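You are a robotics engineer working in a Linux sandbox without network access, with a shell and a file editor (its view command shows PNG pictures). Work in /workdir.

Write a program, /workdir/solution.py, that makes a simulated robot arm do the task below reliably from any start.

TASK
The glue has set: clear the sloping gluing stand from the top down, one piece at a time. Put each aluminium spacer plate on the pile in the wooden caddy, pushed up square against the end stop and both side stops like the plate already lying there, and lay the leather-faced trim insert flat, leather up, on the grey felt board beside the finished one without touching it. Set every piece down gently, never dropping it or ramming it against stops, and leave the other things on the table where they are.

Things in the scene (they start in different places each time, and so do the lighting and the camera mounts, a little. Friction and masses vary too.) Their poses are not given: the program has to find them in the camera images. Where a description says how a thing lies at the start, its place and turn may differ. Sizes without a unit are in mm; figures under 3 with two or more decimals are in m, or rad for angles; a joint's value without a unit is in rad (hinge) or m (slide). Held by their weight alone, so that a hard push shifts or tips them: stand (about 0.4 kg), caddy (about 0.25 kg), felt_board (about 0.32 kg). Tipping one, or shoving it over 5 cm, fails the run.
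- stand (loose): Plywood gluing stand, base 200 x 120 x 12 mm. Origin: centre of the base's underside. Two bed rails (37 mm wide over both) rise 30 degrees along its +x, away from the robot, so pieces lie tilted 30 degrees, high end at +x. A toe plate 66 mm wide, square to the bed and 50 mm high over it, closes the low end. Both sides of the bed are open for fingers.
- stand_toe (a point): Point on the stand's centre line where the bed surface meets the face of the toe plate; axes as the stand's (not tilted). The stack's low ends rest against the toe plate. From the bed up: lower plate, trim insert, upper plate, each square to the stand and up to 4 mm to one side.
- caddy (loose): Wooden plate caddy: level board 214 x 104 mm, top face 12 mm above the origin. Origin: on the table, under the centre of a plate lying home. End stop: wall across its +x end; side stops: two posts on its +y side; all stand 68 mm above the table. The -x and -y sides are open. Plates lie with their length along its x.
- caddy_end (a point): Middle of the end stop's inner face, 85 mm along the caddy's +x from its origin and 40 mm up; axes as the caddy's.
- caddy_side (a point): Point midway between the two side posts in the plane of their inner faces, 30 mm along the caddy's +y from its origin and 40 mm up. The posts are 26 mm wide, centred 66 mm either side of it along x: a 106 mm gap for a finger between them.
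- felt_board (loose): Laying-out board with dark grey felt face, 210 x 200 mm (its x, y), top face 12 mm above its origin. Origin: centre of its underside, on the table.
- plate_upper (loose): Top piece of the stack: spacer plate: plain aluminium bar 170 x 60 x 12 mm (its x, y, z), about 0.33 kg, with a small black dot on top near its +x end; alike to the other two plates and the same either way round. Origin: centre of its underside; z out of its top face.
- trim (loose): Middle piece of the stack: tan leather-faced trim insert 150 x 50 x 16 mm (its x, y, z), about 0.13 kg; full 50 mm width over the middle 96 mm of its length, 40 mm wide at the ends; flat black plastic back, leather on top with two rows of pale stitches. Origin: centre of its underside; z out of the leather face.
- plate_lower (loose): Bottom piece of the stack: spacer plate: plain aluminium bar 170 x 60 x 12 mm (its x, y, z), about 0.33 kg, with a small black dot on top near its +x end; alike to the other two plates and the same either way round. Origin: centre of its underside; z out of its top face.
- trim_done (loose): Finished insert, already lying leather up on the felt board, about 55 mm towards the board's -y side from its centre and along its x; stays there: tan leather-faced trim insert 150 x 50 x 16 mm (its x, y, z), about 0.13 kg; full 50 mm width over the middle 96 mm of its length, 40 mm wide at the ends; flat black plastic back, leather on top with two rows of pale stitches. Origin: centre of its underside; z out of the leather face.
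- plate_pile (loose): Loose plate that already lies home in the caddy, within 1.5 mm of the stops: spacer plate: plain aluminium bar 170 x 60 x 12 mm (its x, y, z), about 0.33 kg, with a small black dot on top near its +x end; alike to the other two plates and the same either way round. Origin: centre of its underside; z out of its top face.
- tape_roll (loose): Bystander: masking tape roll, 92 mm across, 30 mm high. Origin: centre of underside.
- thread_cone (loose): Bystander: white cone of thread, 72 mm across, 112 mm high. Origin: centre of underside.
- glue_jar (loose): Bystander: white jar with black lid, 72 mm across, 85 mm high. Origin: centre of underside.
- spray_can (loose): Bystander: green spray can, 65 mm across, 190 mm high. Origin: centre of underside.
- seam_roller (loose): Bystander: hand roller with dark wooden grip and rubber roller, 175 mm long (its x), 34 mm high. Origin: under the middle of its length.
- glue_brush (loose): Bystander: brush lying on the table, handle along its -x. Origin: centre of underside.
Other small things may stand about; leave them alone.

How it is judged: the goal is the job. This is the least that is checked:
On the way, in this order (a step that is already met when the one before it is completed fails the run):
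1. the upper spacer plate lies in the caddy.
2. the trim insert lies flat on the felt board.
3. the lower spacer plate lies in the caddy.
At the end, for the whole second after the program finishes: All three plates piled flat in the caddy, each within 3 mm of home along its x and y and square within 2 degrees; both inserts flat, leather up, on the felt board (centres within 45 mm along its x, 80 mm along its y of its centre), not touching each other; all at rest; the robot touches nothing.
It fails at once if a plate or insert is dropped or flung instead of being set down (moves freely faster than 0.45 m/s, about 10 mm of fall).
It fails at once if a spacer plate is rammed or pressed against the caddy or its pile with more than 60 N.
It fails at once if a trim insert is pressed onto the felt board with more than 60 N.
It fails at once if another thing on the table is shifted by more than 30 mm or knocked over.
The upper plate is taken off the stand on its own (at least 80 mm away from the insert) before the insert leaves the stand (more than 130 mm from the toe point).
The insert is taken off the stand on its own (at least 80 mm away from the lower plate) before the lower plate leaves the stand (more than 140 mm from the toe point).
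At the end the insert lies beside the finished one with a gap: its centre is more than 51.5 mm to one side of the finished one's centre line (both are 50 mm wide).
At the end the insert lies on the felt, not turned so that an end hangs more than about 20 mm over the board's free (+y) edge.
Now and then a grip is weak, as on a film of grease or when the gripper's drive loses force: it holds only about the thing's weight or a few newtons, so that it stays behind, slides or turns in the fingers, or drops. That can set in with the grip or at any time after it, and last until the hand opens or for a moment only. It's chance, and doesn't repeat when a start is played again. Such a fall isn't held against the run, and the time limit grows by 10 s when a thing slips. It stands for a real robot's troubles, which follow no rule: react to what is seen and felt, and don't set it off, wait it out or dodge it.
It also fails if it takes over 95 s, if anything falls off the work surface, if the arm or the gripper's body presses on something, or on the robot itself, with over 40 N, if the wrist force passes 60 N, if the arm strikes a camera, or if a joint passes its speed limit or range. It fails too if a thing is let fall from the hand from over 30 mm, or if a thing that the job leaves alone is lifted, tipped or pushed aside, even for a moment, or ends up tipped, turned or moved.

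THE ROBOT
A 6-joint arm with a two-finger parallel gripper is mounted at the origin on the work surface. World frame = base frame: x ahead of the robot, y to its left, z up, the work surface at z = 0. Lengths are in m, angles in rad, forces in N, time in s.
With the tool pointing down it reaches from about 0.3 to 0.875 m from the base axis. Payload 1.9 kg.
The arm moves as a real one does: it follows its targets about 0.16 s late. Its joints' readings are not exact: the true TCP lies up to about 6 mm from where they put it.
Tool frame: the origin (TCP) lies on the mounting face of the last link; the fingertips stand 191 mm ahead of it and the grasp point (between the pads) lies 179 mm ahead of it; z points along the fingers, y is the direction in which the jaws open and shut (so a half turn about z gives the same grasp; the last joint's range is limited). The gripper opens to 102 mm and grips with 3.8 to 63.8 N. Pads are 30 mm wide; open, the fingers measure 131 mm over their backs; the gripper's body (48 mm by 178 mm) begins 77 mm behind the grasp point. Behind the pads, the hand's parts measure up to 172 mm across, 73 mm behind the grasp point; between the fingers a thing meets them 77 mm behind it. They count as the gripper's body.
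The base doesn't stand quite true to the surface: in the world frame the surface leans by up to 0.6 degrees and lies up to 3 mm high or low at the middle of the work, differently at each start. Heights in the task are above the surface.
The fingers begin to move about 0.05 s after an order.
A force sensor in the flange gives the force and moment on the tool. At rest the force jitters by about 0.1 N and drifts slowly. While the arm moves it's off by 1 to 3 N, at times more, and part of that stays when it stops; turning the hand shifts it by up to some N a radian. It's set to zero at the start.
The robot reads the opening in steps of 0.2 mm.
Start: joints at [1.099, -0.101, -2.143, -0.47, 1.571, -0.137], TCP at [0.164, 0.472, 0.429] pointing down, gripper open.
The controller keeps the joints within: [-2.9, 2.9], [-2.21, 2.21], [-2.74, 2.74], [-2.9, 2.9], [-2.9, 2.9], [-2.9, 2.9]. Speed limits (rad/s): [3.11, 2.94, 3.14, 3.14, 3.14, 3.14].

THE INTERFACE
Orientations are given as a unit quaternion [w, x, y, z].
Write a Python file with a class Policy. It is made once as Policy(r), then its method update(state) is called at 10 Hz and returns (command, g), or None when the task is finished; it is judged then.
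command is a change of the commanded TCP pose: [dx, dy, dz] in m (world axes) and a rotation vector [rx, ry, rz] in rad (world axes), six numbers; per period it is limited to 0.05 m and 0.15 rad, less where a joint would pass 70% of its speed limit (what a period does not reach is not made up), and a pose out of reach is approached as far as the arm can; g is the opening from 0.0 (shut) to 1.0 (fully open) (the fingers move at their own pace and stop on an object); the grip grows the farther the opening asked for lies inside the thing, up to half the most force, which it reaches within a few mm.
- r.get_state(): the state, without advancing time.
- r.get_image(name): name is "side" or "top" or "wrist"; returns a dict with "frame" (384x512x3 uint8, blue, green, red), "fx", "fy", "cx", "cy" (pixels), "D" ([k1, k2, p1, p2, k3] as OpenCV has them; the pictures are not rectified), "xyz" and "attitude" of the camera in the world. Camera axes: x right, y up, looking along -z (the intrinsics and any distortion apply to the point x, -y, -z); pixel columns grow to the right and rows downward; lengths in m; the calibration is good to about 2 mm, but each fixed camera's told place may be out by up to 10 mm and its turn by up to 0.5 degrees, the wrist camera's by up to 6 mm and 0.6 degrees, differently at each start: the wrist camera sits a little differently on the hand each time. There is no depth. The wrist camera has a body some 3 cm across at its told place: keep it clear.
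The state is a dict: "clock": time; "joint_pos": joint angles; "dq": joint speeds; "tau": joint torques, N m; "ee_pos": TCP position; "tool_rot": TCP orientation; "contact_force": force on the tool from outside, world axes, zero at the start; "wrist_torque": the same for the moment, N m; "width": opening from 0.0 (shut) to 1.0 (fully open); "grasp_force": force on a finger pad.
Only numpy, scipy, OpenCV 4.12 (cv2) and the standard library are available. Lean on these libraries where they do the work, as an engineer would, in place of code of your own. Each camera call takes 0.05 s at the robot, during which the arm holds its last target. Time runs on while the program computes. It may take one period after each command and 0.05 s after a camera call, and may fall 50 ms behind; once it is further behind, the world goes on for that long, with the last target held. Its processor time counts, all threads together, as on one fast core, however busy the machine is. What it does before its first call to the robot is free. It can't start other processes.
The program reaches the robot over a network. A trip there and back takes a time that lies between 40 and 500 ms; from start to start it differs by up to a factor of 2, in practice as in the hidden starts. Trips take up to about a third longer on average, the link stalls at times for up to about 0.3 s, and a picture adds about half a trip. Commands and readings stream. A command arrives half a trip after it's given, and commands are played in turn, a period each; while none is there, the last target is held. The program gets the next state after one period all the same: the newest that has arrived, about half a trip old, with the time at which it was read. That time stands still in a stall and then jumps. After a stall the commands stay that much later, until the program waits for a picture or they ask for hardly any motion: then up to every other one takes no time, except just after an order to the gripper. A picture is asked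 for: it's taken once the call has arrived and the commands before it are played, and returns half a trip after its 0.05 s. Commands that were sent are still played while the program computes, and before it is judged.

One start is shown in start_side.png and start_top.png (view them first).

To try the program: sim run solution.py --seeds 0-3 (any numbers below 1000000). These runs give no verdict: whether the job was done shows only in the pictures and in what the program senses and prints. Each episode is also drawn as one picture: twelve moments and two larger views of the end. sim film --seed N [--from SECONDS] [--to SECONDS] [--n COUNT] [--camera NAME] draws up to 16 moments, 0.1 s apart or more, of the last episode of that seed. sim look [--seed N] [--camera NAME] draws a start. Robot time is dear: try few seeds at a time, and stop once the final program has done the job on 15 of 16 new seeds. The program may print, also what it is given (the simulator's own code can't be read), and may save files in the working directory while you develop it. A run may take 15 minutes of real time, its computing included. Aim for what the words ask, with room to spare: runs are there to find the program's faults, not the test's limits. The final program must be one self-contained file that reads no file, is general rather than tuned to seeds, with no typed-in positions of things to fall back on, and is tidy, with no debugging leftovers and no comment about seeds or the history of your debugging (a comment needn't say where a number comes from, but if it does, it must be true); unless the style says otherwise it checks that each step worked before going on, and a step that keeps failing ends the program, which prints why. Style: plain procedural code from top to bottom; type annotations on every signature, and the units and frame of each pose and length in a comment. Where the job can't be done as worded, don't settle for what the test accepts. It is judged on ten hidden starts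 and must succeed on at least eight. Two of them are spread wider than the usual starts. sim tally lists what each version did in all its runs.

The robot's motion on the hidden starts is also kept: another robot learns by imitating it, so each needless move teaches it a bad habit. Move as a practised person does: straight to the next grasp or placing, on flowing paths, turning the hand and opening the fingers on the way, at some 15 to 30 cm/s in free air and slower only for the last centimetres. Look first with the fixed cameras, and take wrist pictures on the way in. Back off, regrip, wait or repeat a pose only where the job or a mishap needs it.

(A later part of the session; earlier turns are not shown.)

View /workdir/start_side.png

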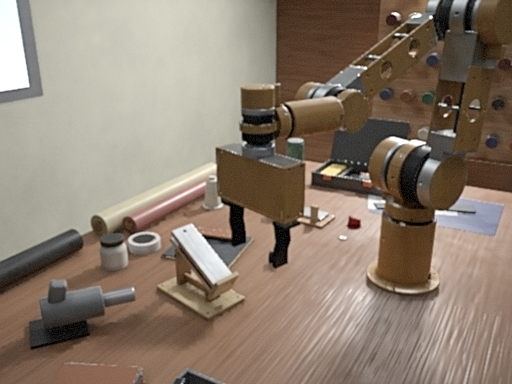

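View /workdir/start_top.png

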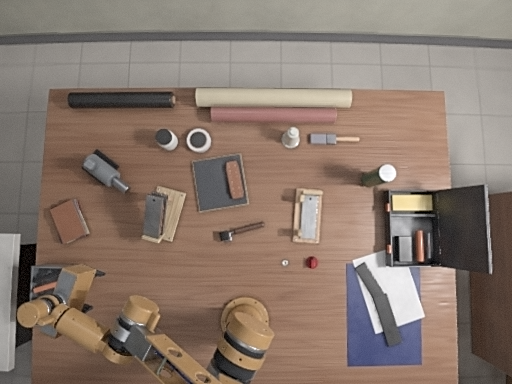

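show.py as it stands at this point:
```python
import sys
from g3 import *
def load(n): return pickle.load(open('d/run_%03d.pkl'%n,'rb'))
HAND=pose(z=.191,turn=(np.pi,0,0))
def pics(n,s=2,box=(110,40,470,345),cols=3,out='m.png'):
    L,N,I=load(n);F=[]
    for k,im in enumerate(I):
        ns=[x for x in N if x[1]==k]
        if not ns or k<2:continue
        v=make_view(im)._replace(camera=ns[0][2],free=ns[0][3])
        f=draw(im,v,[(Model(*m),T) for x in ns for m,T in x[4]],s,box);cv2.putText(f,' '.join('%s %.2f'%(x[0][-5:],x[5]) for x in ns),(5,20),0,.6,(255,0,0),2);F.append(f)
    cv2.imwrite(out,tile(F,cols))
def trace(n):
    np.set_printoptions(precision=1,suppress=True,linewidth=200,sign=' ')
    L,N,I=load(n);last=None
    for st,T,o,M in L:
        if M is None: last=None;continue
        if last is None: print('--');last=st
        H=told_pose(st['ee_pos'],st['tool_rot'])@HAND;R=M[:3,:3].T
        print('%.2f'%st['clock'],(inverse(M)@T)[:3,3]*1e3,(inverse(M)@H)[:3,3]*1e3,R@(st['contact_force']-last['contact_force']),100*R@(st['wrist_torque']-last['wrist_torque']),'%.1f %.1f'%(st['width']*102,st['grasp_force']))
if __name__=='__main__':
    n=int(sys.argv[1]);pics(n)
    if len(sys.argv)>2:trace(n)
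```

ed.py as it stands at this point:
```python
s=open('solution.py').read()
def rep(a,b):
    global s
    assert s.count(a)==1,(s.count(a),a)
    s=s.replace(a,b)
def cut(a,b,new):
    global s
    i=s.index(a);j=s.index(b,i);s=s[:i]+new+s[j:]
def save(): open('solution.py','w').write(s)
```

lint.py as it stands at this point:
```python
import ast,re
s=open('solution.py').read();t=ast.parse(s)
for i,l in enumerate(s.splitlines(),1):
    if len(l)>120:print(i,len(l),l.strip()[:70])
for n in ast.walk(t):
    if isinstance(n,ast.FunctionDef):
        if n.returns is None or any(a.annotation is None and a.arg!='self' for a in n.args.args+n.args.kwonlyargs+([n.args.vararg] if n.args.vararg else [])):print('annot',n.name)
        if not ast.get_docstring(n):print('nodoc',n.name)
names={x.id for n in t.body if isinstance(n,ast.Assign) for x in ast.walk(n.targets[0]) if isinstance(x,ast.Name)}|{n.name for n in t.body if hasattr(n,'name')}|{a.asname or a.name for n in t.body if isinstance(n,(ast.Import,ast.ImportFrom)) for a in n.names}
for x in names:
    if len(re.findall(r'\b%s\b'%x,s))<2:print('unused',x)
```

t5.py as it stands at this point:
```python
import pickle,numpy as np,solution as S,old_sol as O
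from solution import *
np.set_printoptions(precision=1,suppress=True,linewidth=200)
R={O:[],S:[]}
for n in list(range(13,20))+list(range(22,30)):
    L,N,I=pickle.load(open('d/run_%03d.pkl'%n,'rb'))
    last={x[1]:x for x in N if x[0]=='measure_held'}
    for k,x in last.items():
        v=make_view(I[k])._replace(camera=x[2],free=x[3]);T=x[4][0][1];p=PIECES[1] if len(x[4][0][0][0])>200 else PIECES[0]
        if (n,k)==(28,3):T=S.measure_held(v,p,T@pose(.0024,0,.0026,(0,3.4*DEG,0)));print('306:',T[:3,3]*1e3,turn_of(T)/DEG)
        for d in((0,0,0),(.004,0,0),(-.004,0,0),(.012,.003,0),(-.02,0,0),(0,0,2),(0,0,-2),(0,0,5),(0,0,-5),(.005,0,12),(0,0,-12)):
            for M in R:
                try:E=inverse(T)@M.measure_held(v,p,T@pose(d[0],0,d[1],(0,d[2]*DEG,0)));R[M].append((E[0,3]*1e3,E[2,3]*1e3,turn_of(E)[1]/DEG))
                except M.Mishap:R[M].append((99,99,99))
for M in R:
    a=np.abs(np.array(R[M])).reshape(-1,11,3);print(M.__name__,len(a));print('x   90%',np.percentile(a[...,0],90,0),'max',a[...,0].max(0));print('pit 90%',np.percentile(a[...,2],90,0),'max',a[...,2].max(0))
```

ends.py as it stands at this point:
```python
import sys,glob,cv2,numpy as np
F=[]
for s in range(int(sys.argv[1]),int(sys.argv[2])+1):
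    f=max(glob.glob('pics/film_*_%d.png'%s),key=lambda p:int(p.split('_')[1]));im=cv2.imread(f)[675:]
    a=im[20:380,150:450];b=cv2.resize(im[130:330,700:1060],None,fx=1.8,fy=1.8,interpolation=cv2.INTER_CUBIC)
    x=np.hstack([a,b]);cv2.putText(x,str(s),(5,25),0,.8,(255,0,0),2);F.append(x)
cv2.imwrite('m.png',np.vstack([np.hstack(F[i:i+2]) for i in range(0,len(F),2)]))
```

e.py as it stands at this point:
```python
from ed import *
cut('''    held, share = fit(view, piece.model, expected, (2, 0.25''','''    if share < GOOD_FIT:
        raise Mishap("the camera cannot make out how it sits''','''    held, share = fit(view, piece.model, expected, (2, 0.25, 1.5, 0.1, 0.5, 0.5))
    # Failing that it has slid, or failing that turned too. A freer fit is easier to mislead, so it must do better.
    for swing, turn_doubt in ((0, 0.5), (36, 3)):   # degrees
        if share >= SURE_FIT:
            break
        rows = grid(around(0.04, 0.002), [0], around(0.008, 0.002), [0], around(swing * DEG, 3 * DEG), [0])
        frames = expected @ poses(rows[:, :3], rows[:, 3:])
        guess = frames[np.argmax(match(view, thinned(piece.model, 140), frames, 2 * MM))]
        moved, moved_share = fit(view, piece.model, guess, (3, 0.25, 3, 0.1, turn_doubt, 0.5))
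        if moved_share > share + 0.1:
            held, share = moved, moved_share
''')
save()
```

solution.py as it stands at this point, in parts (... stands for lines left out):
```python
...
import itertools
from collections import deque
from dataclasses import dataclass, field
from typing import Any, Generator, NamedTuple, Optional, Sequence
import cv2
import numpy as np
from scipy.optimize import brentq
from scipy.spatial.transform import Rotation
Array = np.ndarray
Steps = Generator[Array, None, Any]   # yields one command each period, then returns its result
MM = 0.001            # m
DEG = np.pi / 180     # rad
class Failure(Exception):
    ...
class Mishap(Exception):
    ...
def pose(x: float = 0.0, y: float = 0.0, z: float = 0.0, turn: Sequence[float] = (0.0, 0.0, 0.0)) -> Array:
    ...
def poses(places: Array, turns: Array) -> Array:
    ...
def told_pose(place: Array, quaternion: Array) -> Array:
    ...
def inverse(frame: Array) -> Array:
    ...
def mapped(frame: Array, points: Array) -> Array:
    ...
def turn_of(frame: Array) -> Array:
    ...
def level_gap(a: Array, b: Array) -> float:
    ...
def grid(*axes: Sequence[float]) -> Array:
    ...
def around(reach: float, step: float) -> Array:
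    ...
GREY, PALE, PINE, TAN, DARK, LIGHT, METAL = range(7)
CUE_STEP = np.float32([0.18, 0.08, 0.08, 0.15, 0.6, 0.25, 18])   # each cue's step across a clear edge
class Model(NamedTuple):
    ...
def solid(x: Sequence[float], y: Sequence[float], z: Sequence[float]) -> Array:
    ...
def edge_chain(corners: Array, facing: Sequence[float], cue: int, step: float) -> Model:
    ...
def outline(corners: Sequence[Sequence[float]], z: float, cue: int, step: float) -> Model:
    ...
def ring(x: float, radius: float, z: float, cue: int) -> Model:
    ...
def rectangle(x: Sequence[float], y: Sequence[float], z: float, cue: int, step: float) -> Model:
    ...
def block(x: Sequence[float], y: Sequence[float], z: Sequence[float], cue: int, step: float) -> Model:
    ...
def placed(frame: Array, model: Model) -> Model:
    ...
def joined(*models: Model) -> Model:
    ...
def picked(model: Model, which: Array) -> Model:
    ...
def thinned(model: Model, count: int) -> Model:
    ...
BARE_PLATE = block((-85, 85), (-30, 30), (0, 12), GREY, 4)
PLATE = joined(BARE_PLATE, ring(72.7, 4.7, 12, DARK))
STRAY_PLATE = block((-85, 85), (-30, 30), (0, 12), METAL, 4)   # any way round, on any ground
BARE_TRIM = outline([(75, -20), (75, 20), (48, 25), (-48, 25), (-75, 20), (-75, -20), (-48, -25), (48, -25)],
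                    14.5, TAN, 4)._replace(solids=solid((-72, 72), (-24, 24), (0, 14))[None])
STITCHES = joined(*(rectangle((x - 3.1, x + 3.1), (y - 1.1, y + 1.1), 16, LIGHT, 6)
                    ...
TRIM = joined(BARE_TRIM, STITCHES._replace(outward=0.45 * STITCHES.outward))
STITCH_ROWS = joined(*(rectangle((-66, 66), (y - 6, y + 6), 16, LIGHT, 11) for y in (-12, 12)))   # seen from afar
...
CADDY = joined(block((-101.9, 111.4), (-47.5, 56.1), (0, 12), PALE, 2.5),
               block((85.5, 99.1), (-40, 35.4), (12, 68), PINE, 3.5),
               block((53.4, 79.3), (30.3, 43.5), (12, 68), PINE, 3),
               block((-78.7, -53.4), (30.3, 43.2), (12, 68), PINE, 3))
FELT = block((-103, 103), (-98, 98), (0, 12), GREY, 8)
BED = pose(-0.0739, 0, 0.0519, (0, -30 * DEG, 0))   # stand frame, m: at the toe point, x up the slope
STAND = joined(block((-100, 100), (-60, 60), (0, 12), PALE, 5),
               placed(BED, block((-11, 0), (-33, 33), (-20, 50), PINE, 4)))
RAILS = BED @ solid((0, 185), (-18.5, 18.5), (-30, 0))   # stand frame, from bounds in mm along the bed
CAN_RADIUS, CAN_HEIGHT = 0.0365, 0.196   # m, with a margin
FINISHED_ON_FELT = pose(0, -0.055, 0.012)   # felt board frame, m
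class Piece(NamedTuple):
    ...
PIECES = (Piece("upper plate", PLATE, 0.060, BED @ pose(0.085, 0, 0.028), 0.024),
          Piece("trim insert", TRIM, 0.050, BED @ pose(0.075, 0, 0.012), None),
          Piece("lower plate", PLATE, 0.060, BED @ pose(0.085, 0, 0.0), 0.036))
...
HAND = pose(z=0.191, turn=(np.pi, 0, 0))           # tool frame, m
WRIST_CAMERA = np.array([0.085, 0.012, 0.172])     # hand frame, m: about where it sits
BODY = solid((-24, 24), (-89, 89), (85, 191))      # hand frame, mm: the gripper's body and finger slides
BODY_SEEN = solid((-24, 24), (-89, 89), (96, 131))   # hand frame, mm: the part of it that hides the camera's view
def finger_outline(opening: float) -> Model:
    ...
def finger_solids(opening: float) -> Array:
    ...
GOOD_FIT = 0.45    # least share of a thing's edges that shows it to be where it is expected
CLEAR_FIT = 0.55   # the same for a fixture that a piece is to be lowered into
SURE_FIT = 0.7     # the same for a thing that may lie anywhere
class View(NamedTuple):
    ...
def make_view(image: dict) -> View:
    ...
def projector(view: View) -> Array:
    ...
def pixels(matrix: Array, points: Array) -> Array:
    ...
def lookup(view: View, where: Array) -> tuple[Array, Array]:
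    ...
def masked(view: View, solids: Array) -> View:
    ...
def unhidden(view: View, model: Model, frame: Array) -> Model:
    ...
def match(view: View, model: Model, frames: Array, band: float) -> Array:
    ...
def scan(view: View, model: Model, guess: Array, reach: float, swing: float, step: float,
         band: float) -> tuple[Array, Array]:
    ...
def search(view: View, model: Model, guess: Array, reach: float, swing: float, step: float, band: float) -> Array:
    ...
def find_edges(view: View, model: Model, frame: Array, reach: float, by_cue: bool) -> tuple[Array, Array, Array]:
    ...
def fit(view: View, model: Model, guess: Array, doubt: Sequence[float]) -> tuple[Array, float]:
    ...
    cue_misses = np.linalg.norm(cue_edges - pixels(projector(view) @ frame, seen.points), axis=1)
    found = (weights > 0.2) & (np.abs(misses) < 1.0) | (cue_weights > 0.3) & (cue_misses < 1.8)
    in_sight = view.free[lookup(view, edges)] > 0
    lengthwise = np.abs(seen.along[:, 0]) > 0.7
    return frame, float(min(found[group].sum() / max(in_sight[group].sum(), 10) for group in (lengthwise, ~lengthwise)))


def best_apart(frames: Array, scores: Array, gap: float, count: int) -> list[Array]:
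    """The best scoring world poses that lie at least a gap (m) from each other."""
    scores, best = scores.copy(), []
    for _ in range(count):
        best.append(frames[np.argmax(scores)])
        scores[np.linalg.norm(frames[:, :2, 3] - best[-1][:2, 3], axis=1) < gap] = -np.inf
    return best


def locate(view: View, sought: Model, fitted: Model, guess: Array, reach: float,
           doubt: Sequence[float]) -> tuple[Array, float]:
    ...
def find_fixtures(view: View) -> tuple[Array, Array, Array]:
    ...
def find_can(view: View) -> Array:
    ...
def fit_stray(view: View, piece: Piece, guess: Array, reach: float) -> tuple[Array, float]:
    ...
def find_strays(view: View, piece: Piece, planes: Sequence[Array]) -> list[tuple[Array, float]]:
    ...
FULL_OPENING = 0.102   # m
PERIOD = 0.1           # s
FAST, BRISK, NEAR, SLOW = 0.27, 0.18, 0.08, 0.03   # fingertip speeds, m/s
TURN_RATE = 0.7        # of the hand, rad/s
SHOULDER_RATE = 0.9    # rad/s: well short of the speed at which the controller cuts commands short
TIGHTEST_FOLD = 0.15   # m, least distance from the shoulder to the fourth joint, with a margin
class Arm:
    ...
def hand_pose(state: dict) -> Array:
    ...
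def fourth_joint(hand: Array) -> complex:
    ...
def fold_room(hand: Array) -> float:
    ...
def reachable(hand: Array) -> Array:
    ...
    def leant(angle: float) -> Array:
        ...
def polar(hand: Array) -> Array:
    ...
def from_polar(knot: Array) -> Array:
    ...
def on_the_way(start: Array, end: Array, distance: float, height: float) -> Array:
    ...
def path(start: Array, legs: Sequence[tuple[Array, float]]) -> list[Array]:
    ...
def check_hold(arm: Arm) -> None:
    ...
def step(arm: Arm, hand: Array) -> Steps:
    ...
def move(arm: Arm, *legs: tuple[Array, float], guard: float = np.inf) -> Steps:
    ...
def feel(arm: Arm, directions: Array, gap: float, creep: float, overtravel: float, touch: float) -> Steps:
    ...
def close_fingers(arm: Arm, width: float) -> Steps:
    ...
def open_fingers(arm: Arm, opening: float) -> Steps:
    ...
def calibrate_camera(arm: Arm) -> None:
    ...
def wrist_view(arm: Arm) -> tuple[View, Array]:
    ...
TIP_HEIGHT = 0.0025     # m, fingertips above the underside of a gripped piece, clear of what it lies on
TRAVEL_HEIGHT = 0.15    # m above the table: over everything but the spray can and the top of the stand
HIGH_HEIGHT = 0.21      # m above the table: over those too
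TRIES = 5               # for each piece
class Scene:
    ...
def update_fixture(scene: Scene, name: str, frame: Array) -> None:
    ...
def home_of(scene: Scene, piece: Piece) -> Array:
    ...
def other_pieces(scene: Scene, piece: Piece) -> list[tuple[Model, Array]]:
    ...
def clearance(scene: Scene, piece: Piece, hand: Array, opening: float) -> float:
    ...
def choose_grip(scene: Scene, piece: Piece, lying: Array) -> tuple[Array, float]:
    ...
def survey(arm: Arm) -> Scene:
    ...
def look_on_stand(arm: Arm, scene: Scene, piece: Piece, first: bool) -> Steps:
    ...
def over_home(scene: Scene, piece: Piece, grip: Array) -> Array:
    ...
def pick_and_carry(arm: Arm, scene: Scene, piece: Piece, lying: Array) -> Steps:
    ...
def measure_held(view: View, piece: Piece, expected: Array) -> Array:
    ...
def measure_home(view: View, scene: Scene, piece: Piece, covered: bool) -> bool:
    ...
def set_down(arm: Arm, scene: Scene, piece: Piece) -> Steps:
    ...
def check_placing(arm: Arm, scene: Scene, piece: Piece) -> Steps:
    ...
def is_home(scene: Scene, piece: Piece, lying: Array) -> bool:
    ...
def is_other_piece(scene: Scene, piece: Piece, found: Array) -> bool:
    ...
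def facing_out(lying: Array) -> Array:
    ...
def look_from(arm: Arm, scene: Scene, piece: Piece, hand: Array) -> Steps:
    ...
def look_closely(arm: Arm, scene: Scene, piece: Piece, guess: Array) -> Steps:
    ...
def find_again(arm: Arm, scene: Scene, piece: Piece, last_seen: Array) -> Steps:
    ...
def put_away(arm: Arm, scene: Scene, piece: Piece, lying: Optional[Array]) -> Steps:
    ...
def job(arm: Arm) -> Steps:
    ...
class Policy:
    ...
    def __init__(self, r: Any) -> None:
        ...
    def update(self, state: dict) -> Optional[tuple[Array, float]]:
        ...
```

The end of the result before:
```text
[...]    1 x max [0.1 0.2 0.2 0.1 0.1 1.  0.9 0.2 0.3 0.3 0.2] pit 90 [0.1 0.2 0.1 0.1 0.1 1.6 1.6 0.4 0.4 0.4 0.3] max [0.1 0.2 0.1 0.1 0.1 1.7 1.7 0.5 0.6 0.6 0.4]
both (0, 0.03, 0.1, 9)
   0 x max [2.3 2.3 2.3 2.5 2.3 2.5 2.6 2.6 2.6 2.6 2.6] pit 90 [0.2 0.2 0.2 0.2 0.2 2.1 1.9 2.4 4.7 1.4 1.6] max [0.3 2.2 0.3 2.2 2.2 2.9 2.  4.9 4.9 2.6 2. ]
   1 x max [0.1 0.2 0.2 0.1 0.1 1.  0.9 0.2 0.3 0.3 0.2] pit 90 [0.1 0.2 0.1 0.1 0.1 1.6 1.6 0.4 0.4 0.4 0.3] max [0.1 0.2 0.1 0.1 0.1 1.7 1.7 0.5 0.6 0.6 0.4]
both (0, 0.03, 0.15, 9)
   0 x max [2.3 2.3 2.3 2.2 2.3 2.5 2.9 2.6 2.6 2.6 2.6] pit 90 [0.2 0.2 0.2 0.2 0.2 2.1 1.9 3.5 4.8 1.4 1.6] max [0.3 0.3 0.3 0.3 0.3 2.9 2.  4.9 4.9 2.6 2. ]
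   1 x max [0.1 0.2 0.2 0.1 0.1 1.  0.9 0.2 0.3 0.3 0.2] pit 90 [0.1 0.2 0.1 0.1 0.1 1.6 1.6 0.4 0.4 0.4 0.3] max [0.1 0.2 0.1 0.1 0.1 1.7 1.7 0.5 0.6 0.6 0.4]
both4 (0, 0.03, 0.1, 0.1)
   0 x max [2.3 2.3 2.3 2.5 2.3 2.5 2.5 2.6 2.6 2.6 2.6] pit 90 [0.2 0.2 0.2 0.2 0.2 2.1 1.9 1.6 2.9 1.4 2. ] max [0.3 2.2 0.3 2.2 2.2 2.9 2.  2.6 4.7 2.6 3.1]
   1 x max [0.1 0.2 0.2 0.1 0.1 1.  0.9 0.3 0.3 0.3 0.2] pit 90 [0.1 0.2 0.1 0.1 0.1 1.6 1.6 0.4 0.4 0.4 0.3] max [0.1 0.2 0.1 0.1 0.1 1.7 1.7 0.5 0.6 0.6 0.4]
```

```bash
cd /workdir; cat > t8.py <<'E'
import numpy as np,pickle
np.set_printoptions(precision=2,suppress=True,linewidth=200)
R=np.load('d/hyp.npy');ids=[]
for n in list(range(13,20))+list(range(22,30)):
    L,N,I=pickle.load(open('d/run_%03d.pkl'%n,'rb'));ids+=[(n,k) for k in {x[1]:x for x in N if x[0]=='measure_held'}]
sc=R[...,3]+.5*R[...,2]-np.array((0,.03,.15,9));B=np.take_along_axis(R,sc.argmax(2)[...,None,None],2)[:,:,0]
for i in np.where(np.abs(B[:,:3,0]).max(1)>.7)[0]:print(ids[i]);print(R[i,:3,:3,:4].reshape(3,-1))
E
python t8.py
```

```text
(13, 3)
[[0.62 0.17 1.   0.77 0.89 0.17 1.   0.81 1.04 1.11 1.   0.82]
 [0.76 0.26 1.   0.77 0.89 0.17 1.   0.81 1.04 1.11 1.   0.82]
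 [0.51 0.11 1.   0.76 0.89 0.17 1.   0.81 1.04 1.11 1.   0.82]]
(13, 9)
[[-0.03 -0.03  0.92  0.67  2.26  0.27  1.    0.71  2.62  2.71  1.    0.76]
 [ 0.11  0.    0.93  0.67  2.26  0.27  1.    0.71  2.62  2.71  1.    0.76]
 [-3.73 -0.03  0.04  0.49  2.26  0.27  1.    0.71  2.62  2.71  1.    0.76]]
```

```bash
cd /workdir; cat > t9.py <<'E'
from show import *
L,N,I=load(13);x=[x for x in N if x[0]=='measure_held' and x[1]==9][-1];v=make_view(I[9])._replace(camera=x[2],free=x[3]);T=x[4][0][1]
cv2.imwrite('m.png',np.hstack([draw(I[9],v,[(PLATE,t)],4,(170,40,380,200)) for t in(T,T@pose(.00226))]))
E
python t9.py
```

View /workdir/m.png

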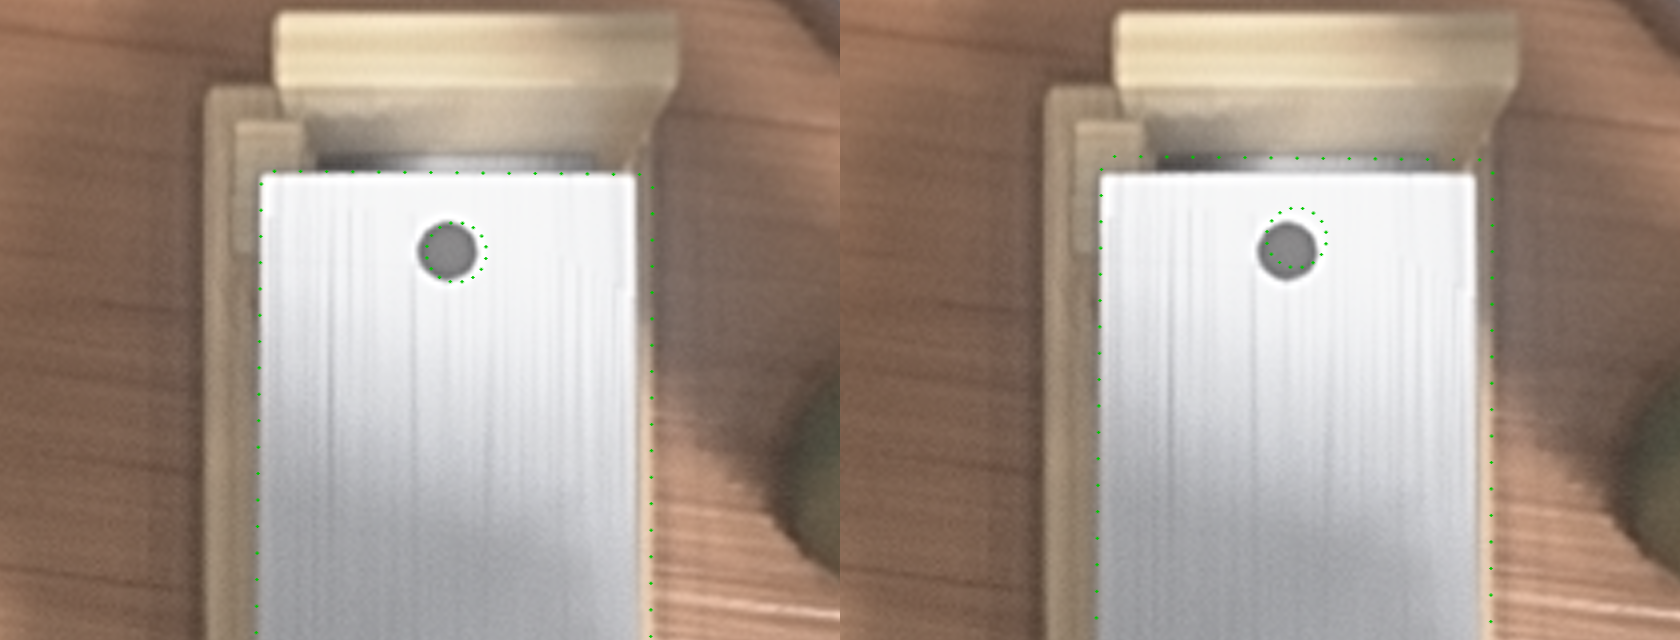

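```bash
cd /workdir; cat > e.py <<'E'
from ed import *
cut('''    held, share = fit(view, piece.model, expected, (2, 0.25''','''    if share < GOOD_FIT:
        raise Mishap("the camera cannot make out how it sits''','''    fits = [fit(view, piece.model, expected, (2, 0.25, 1.5, 0.1, 0.5, 0.5))]
    for swing, turn_doubt in ((0, 0.5), (36, 3)):   # degrees: as if it had slid, and as if it had turned too
        rows = grid(around(0.04, 0.002), [0], around(0.008, 0.002), [0], around(swing * DEG, 3 * DEG), [0])
        frames = expected @ poses(rows[:, :3], rows[:, 3:])
        guess = frames[np.argmax(match(view, thinned(piece.model, 100), frames, 2 * MM))]
        fits.append(fit(view, piece.model, guess, (3, 0.25, 3, 0.1, turn_doubt, 0.5)))
    # A freer fit is more easily misled by edges behind the piece, so it must do better by a margin.
    merits = np.array([snugness(view, piece.model, frame) + 0.5 * share for frame, share in fits]) - (0, 0.03, 0.15)
    held, share = fits[np.argmax(merits)]
''')
rep('''def best_apart(''','''def snugness(view: View, model: Model, frame: Array) -> float:
    """How exactly (up to 1) a model at a world pose (m) lies on the picture's edges."""
    seen = unhidden(view, model, frame)
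    edges, _, weights = find_edges(view, seen, frame, 1.5, False)
    misses = np.linalg.norm(edges - pixels(projector(view) @ frame, seen.points), axis=1)   # px
    return float(weights @ np.exp(-(misses / 0.6) ** 2) / max(view.free[lookup(view, edges)].sum(), 10))


def best_apart(''')
save()
E
python e.py; python lint.py; python t5.py
```

```text
nodoc __init__
nodoc update
unused Policy
306: [472.5 355.3  99.1] [ -0.7  -3.6 -15.1]
old_sol 42
x   90% [ 0.1  0.2  0.3 10.8 18.4  0.8  0.6  1.7  1.8  0.3  0.3] max [ 0.7  0.8  2.6 13.  18.4  2.   0.8  2.4  2.3  2.6  2.6]
pit 90% [0.2 0.7 1.  1.4 2.1 1.7 1.8 4.8 4.6 1.1 1.4] max [0.3 2.2 2.7 2.7 2.7 2.3 1.9 4.9 4.7 1.9 2. ]
solution 42
x   90% [0.1 0.1 0.2 0.1 0.1 0.9 0.8 0.7 1.3 0.3 0.3] max [2.3 2.3 2.3 2.2 2.3 2.5 2.9 2.6 2.5 2.6 2.6]
pit 90% [0.1 0.2 0.1 0.2 0.2 2.  1.9 2.3 4.7 1.1 1.4] max [0.3 0.3 0.3 0.3 0.3 2.6 2.  4.9 4.9 2.  4.1]
```

```bash
cd /workdir; cat > t10.py <<'E'
from show import *
import solution as S
np.set_printoptions(precision=2,suppress=True,linewidth=200)
L,N,I=load(28);x=[x for x in N if x[0]=='measure_held' and x[1]==3][-1];v=make_view(I[3])._replace(camera=x[2],free=x[3]);T=x[4][0][1]
X=T@pose(.0024,0,.0026,(0,3.4*DEG,-.4*DEG));F=[]
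f=S.fit
def g(*a):
    H,q=f(*a);E=inverse(X)@H;print(E[:3,3]*1e3,turn_of(E)/DEG,q,S.snugness(v,PLATE,H));F.append(draw(I[3],v,[(PLATE,H)],4,(215,95,365,290)));return H,q
S.fit=g;S.measure_held(v,PIECES[0],X);cv2.imwrite('m.png',np.hstack(F))
E
python t10.py
```

View /workdir/m.png

```text
[ 0.88  0.07 -1.69] [ 0.   -0.05 -0.31] 0.4782608695652174 0.4142357396962689
[-3.33  0.12 -1.5 ] [-0.   -0.22 -0.13] 0.8695652173913043 0.5700541898006679
[-2.46 -0.14 -2.8 ] [-0.01 -2.79  0.33] 0.9615384615384616 0.6317281559791157
```

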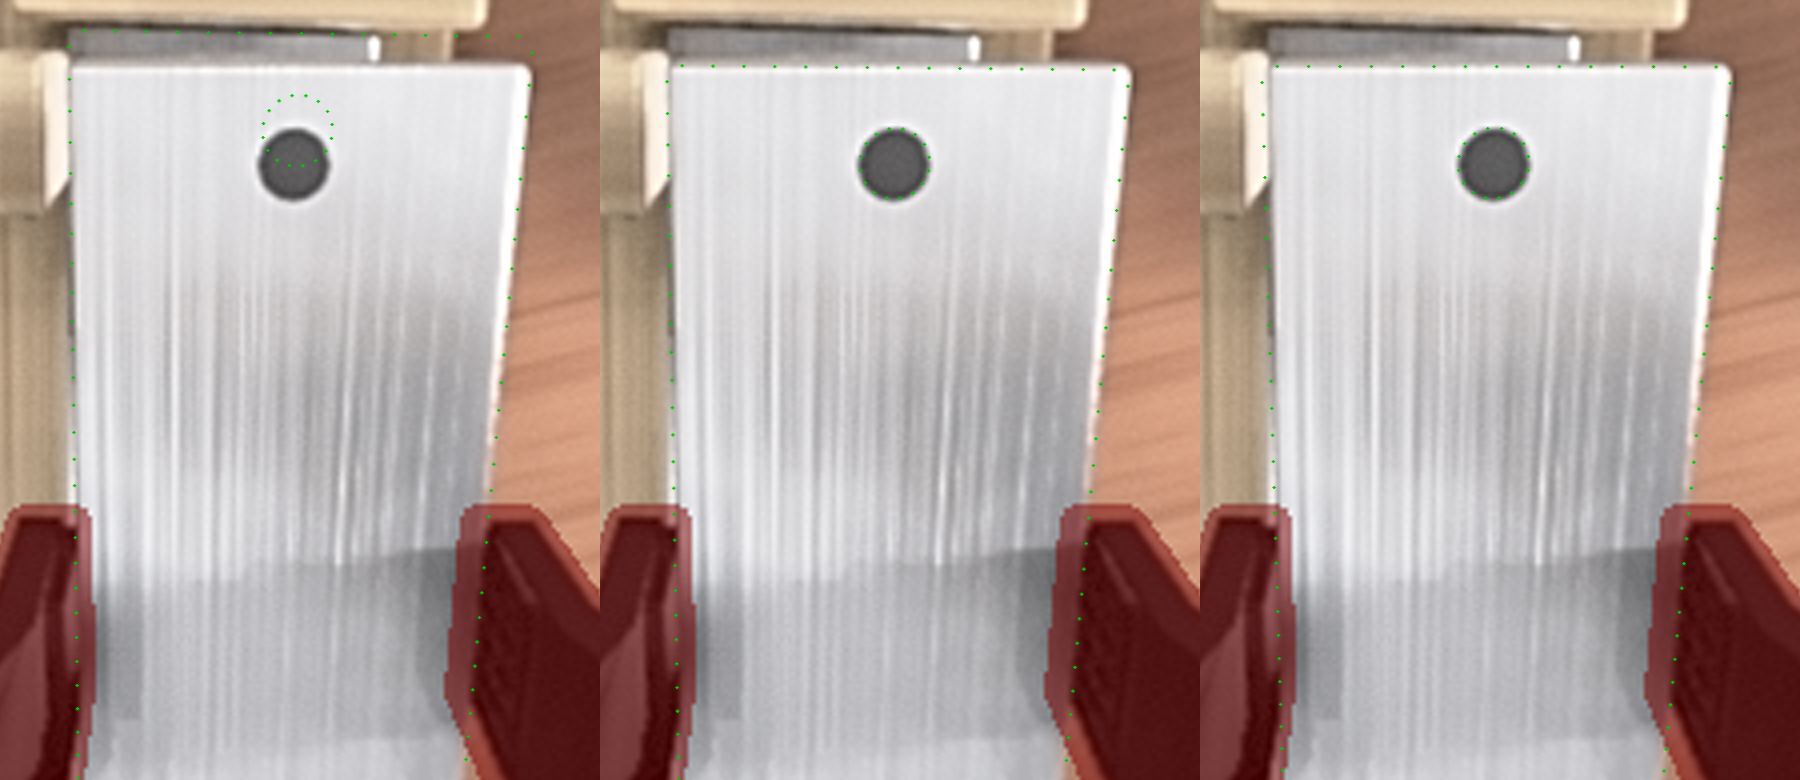

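```bash
cd /workdir; cat > e.py <<'E'
from ed import *
cut('''    # A freer fit is more easily misled by edges behind''','''    held, share = fits[np.argmax(merits)]''','''    # A freer fit is more easily misled by edges behind the piece: it must do better by a margin, and a slight turn,
    # which such edges can feign, is not believed.
    turned = abs(turn_of(inverse(expected) @ fits[2][0])[1]) > 4.5 * DEG
    margins = (0, 0.03, 0.1 if turned else np.inf)
    merits = np.array([snugness(view, piece.model, frame) + 0.5 * share for frame, share in fits]) - margins
''')
save()
E
python e.py; python lint.py; python t5.py; cp solution.py final_candidate.py; sim run solution.py --seeds 400-403 | grep -v drawn; python ends.py 400 403; sim tally | tail -1
```

View /workdir/m.png

```text
nodoc __init__
nodoc update
unused Policy
306: [471.4 355.7 100.1] [ -0.2  -0.4 -15.7]
old_sol 42
x   90% [ 0.1  0.3  0.3 10.8 18.4  0.8  0.6  1.7  1.8  0.3  0.4] max [ 0.7  0.8  2.6 13.  18.4  2.   0.8  2.4  2.3  2.6  2.6]
pit 90% [0.2 0.7 1.  1.5 2.1 1.7 1.8 4.8 4.6 1.3 1.5] max [0.4 2.2 2.7 2.7 2.7 2.3 1.9 4.9 4.7 2.6 2. ]
solution 42
x   90% [0.1 0.1 0.2 0.1 0.1 0.9 0.7 0.8 1.4 0.4 0.4] max [2.3 2.3 2.3 2.2 2.3 2.5 2.9 3.4 2.5 2.6 2.6]
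pit 90% [0.2 0.2 0.1 0.2 0.2 2.  1.9 2.6 4.8 1.3 1.5] max [0.3 0.3 0.3 0.3 0.3 2.9 2.  4.8 4.9 2.6 4.1]
seed 400: ran (34.86 s, 1.12 s of it while the program computed)
  peaks (forces smoothed over 0.04 s; joint_speed as a share of its limit): {'wrist_N': 10.95, 'joint_speed': 0.39}
  printed:
    done: the stand is clear
seed 401: ran (35.53 s, 1.04 s of it while the program computed)
  peaks (forces smoothed over 0.04 s; joint_speed as a share of its limit): {'wrist_N': 9.51, 'joint_speed': 0.4}
  printed:
    done: the stand is clear
seed 402: ran (43.48 s, 1.17 s of it while the program computed)
  peaks (forces smoothed over 0.04 s; joint_speed as a share of its limit): {'wrist_N': 13.18, 'joint_speed': 0.29}
  printed:
    lower plate: it slipped out of the fingers
    done: the stand is clear
seed 403: ran (36.75 s, 1.18 s of it while the program computed)
  peaks (forces smoothed over 0.04 s; joint_speed as a share of its limit): {'wrist_N': 9.2, 'joint_speed': 0.35}
  printed:
    done: the stand is clear
4 run
version 16, solution.py as it stands: 4 runs, on seeds 400-403; peak wrist force 13 N, highest fall 0 mm, largest shift of a thing to be left alone 0 mm
```

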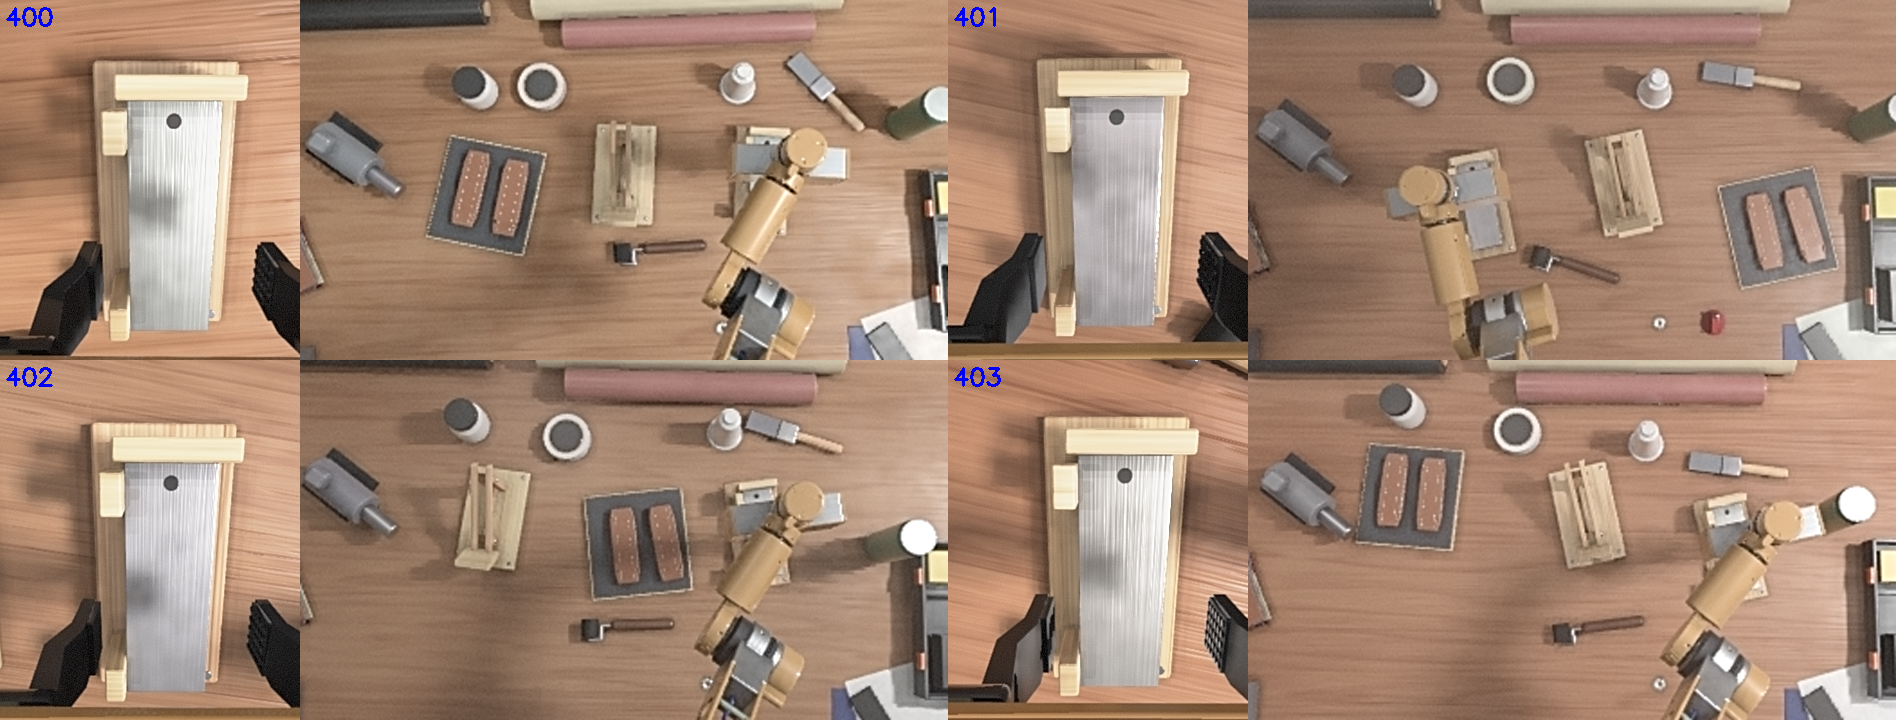

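```bash
cd /workdir; sim run solution.py --seeds 404-409 | grep -v drawn; python ends.py 404 409; sim tally | tail -1
```

View /workdir/m.png

```text
seed 404: ran (39.24 s, 0.88 s of it while the program computed)
  peaks (forces smoothed over 0.04 s; joint_speed as a share of its limit): {'wrist_N': 13.89, 'joint_speed': 0.32}
  printed:
    done: the stand is clear
seed 405: ran (40.53 s, 1.0 s of it while the program computed)
  peaks (forces smoothed over 0.04 s; joint_speed as a share of its limit): {'wrist_N': 11.12, 'joint_speed': 0.31}
  printed:
    lower plate: it slipped out of the fingers
    done: the stand is clear
seed 406: ran (40.41 s, 0.88 s of it while the program computed)
  peaks (forces smoothed over 0.04 s; joint_speed as a share of its limit): {'wrist_N': 6.66, 'joint_speed': 0.2}
  printed:
    done: the stand is clear
seed 407: ran (40.38 s, 1.02 s of it while the program computed)
  peaks (forces smoothed over 0.04 s; joint_speed as a share of its limit): {'wrist_N': 20.37, 'joint_speed': 0.25}
  printed:
    done: the stand is clear
seed 408: ran (35.0 s, 1.05 s of it while the program computed)
  peaks (forces smoothed over 0.04 s; joint_speed as a share of its limit): {'wrist_N': 10.48, 'joint_speed': 0.46}
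  printed:
    done: the stand is clear
seed 409: ran (37.65 s, 0.93 s of it while the program computed)
  peaks (forces smoothed over 0.04 s; joint_speed as a share of its limit): {'wrist_N': 14.17, 'joint_speed': 0.35}
  printed:
    done: the stand is clear
6 run
version 16, solution.py as it stands: 10 runs, on seeds 400-409; peak wrist force 20 N, highest fall 0 mm, largest shift of a thing to be left alone 1 mm
```

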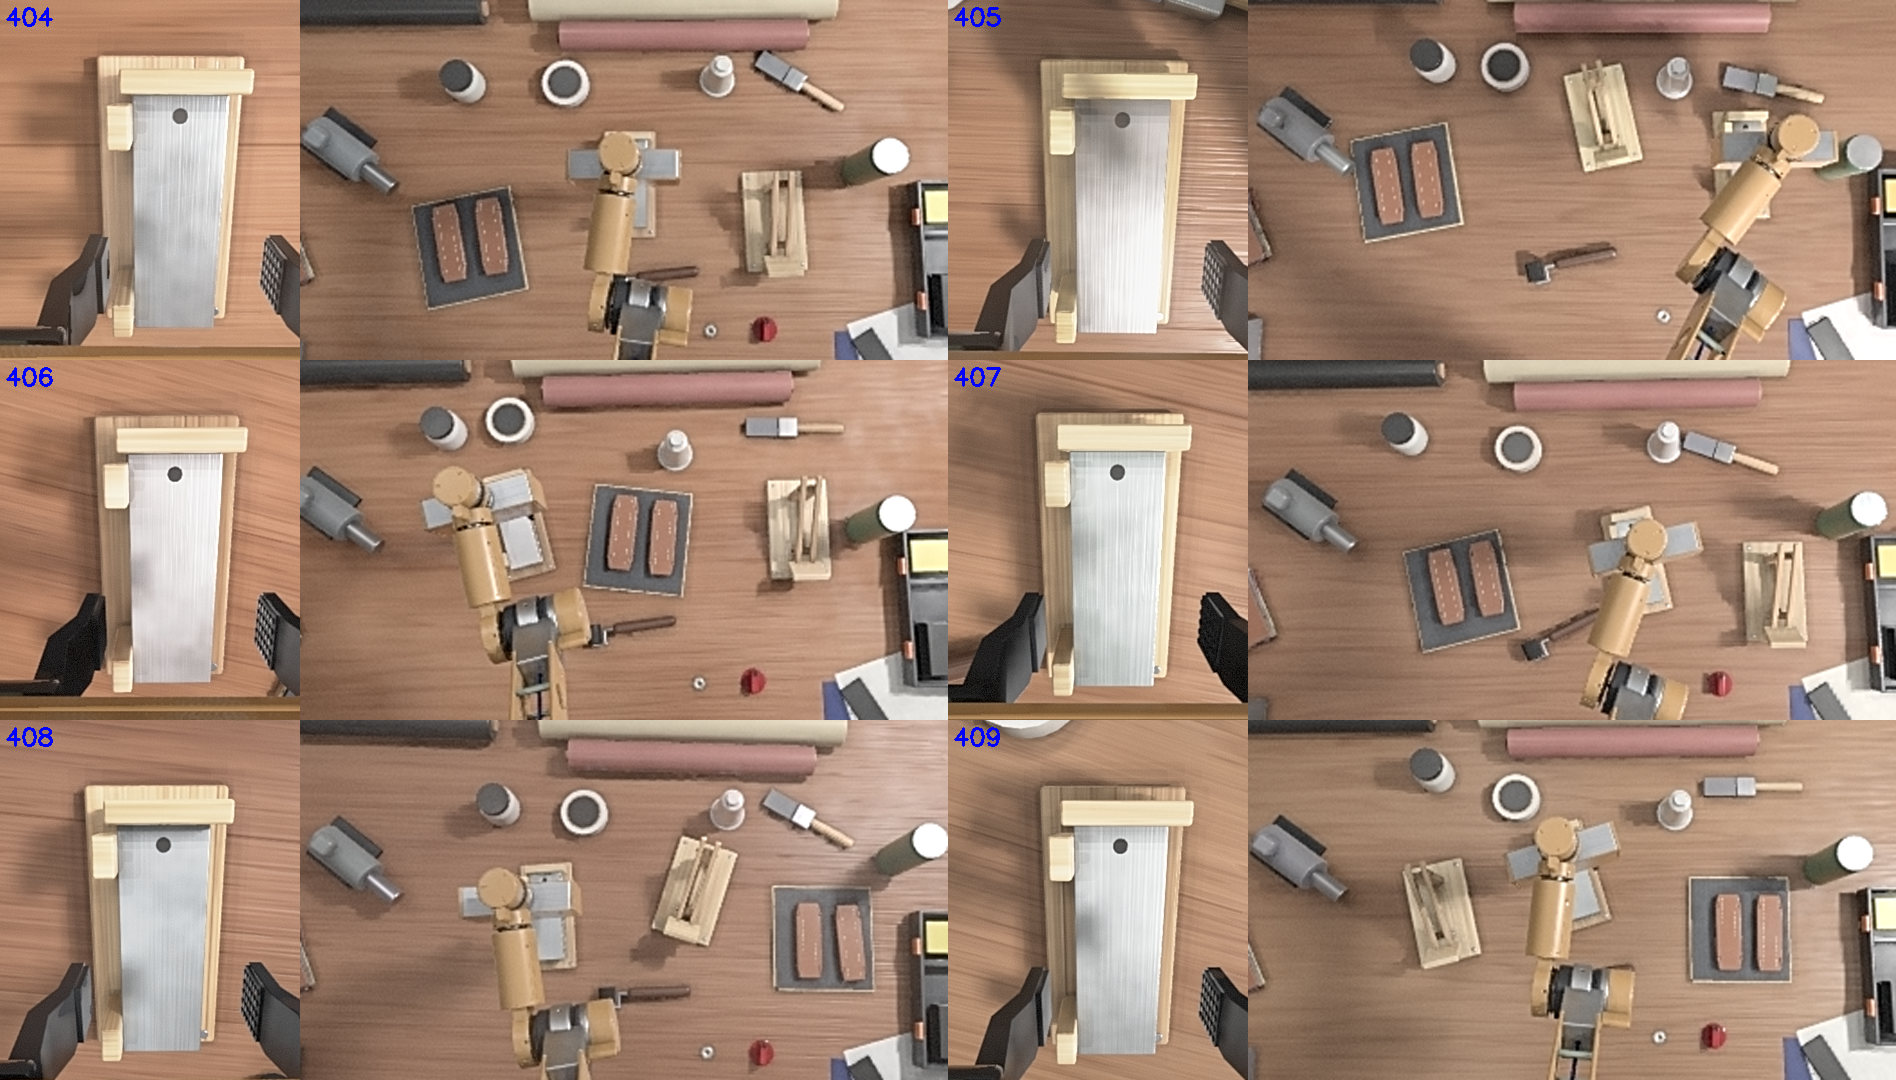

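```bash
cd /workdir; sim run solution.py --seeds 410-415 | grep -v drawn; python ends.py 410 415; sim tally | tail -3; cmp solution.py final_candidate.py
```

View /workdir/m.png

```text
seed 410: ran (40.26 s, 1.19 s of it while the program computed)
  peaks (forces smoothed over 0.04 s; joint_speed as a share of its limit): {'wrist_N': 8.93, 'joint_speed': 0.24}
  printed:
    done: the stand is clear
seed 411: ran (34.63 s, 1.04 s of it while the program computed)
  peaks (forces smoothed over 0.04 s; joint_speed as a share of its limit): {'wrist_N': 8.92, 'joint_speed': 0.37}
  printed:
    done: the stand is clear
seed 412: ran (40.18 s, 1.09 s of it while the program computed)
  peaks (forces smoothed over 0.04 s; joint_speed as a share of its limit): {'wrist_N': 13.76, 'joint_speed': 0.26}
  printed:
    done: the stand is clear
seed 413: ran (39.68 s, 1.06 s of it while the program computed)
  peaks (forces smoothed over 0.04 s; joint_speed as a share of its limit): {'wrist_N': 11.06, 'joint_speed': 0.28}
  printed:
    done: the stand is clear
seed 414: ran (36.23 s, 1.02 s of it while the program computed)
  peaks (forces smoothed over 0.04 s; joint_speed as a share of its limit): {'wrist_N': 10.42, 'joint_speed': 0.37}
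  printed:
    done: the stand is clear
seed 415: ran (34.31 s, 1.05 s of it while the program computed)
  peaks (forces smoothed over 0.04 s; joint_speed as a share of its limit): {'wrist_N': 8.26, 'joint_speed': 0.5}
  printed:
    done: the stand is clear
6 run
version 14, solution.py: 16 runs, on seeds 300-315; peak wrist force 19 N, highest fall 0 mm, largest shift of a thing to be left alone 3 mm
version 15, dev.py: 2 runs, on seeds 301,306; peak wrist force 12 N, highest fall 0 mm, largest shift of a thing to be left alone 1 mm
version 16, solution.py as it stands: 16 runs, on seeds 400-415; peak wrist force 20 N, highest fall 0 mm, largest shift of a thing to be left alone 1 mm
```

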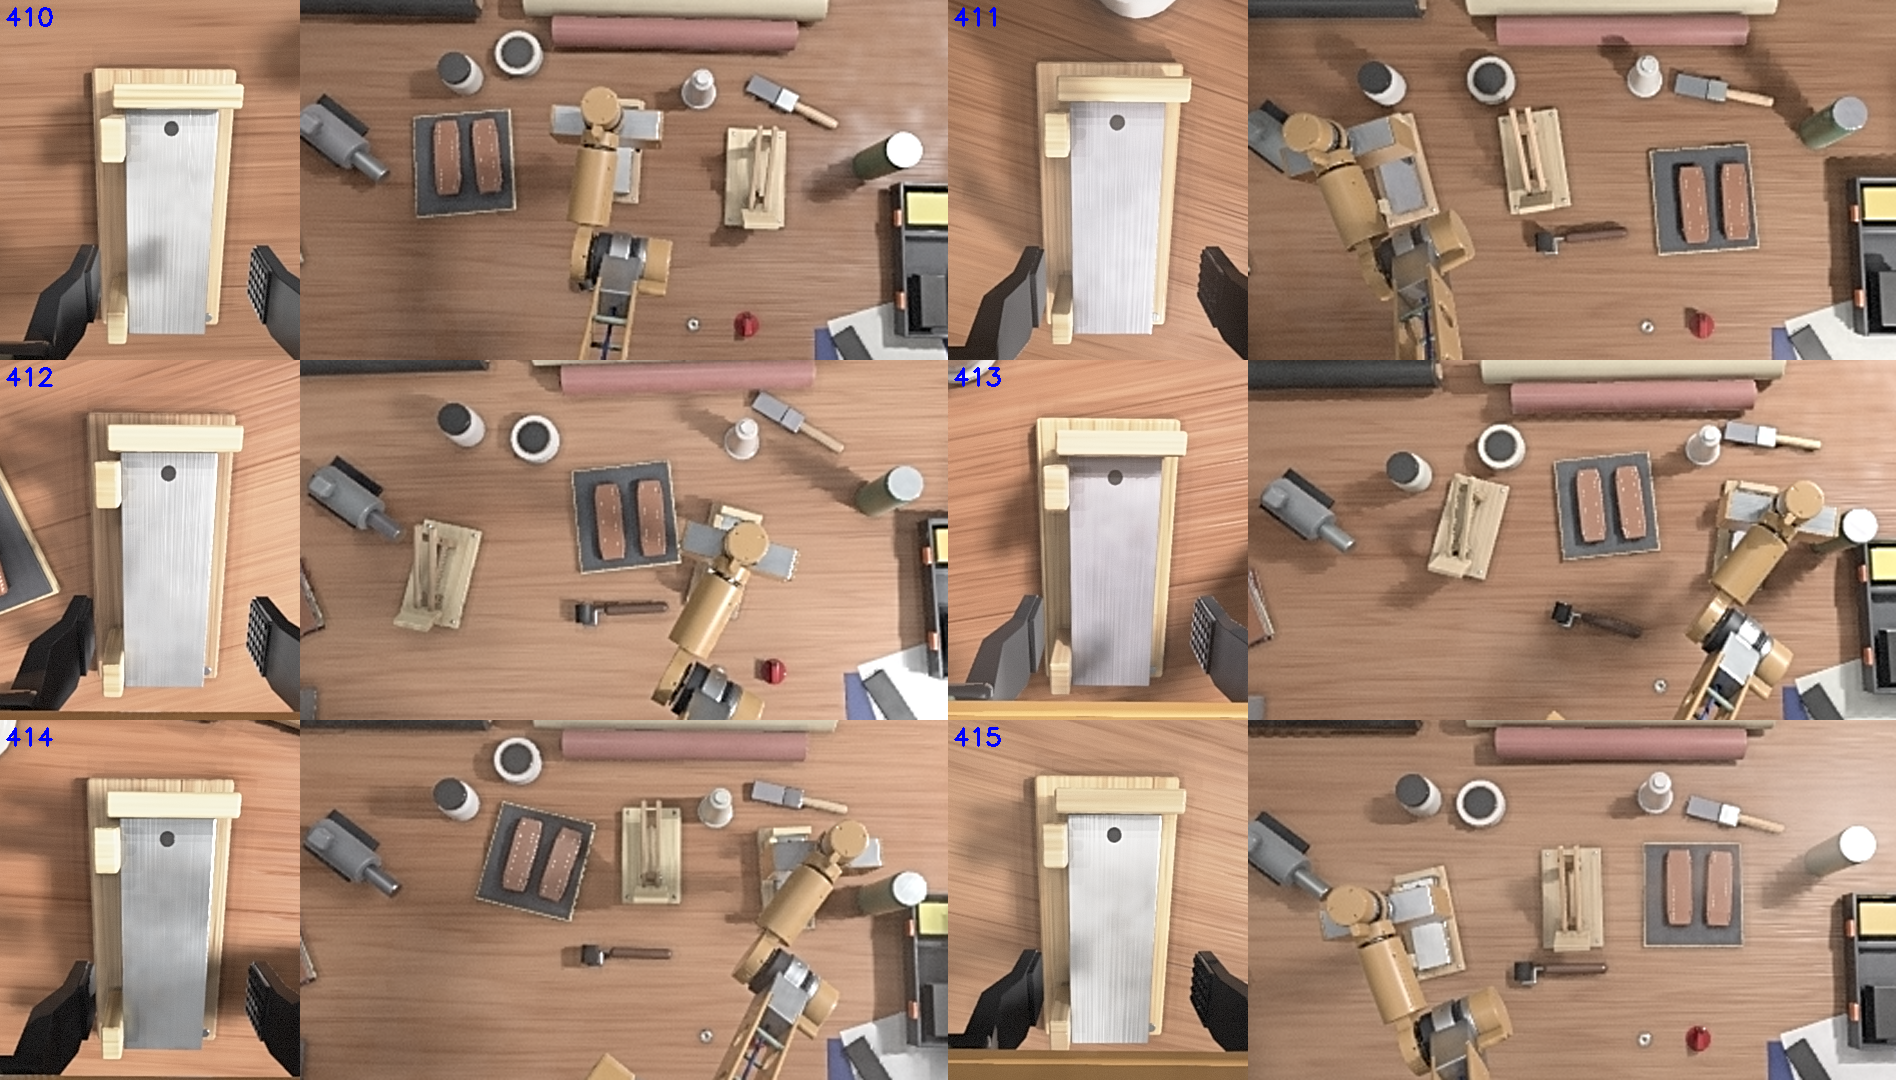

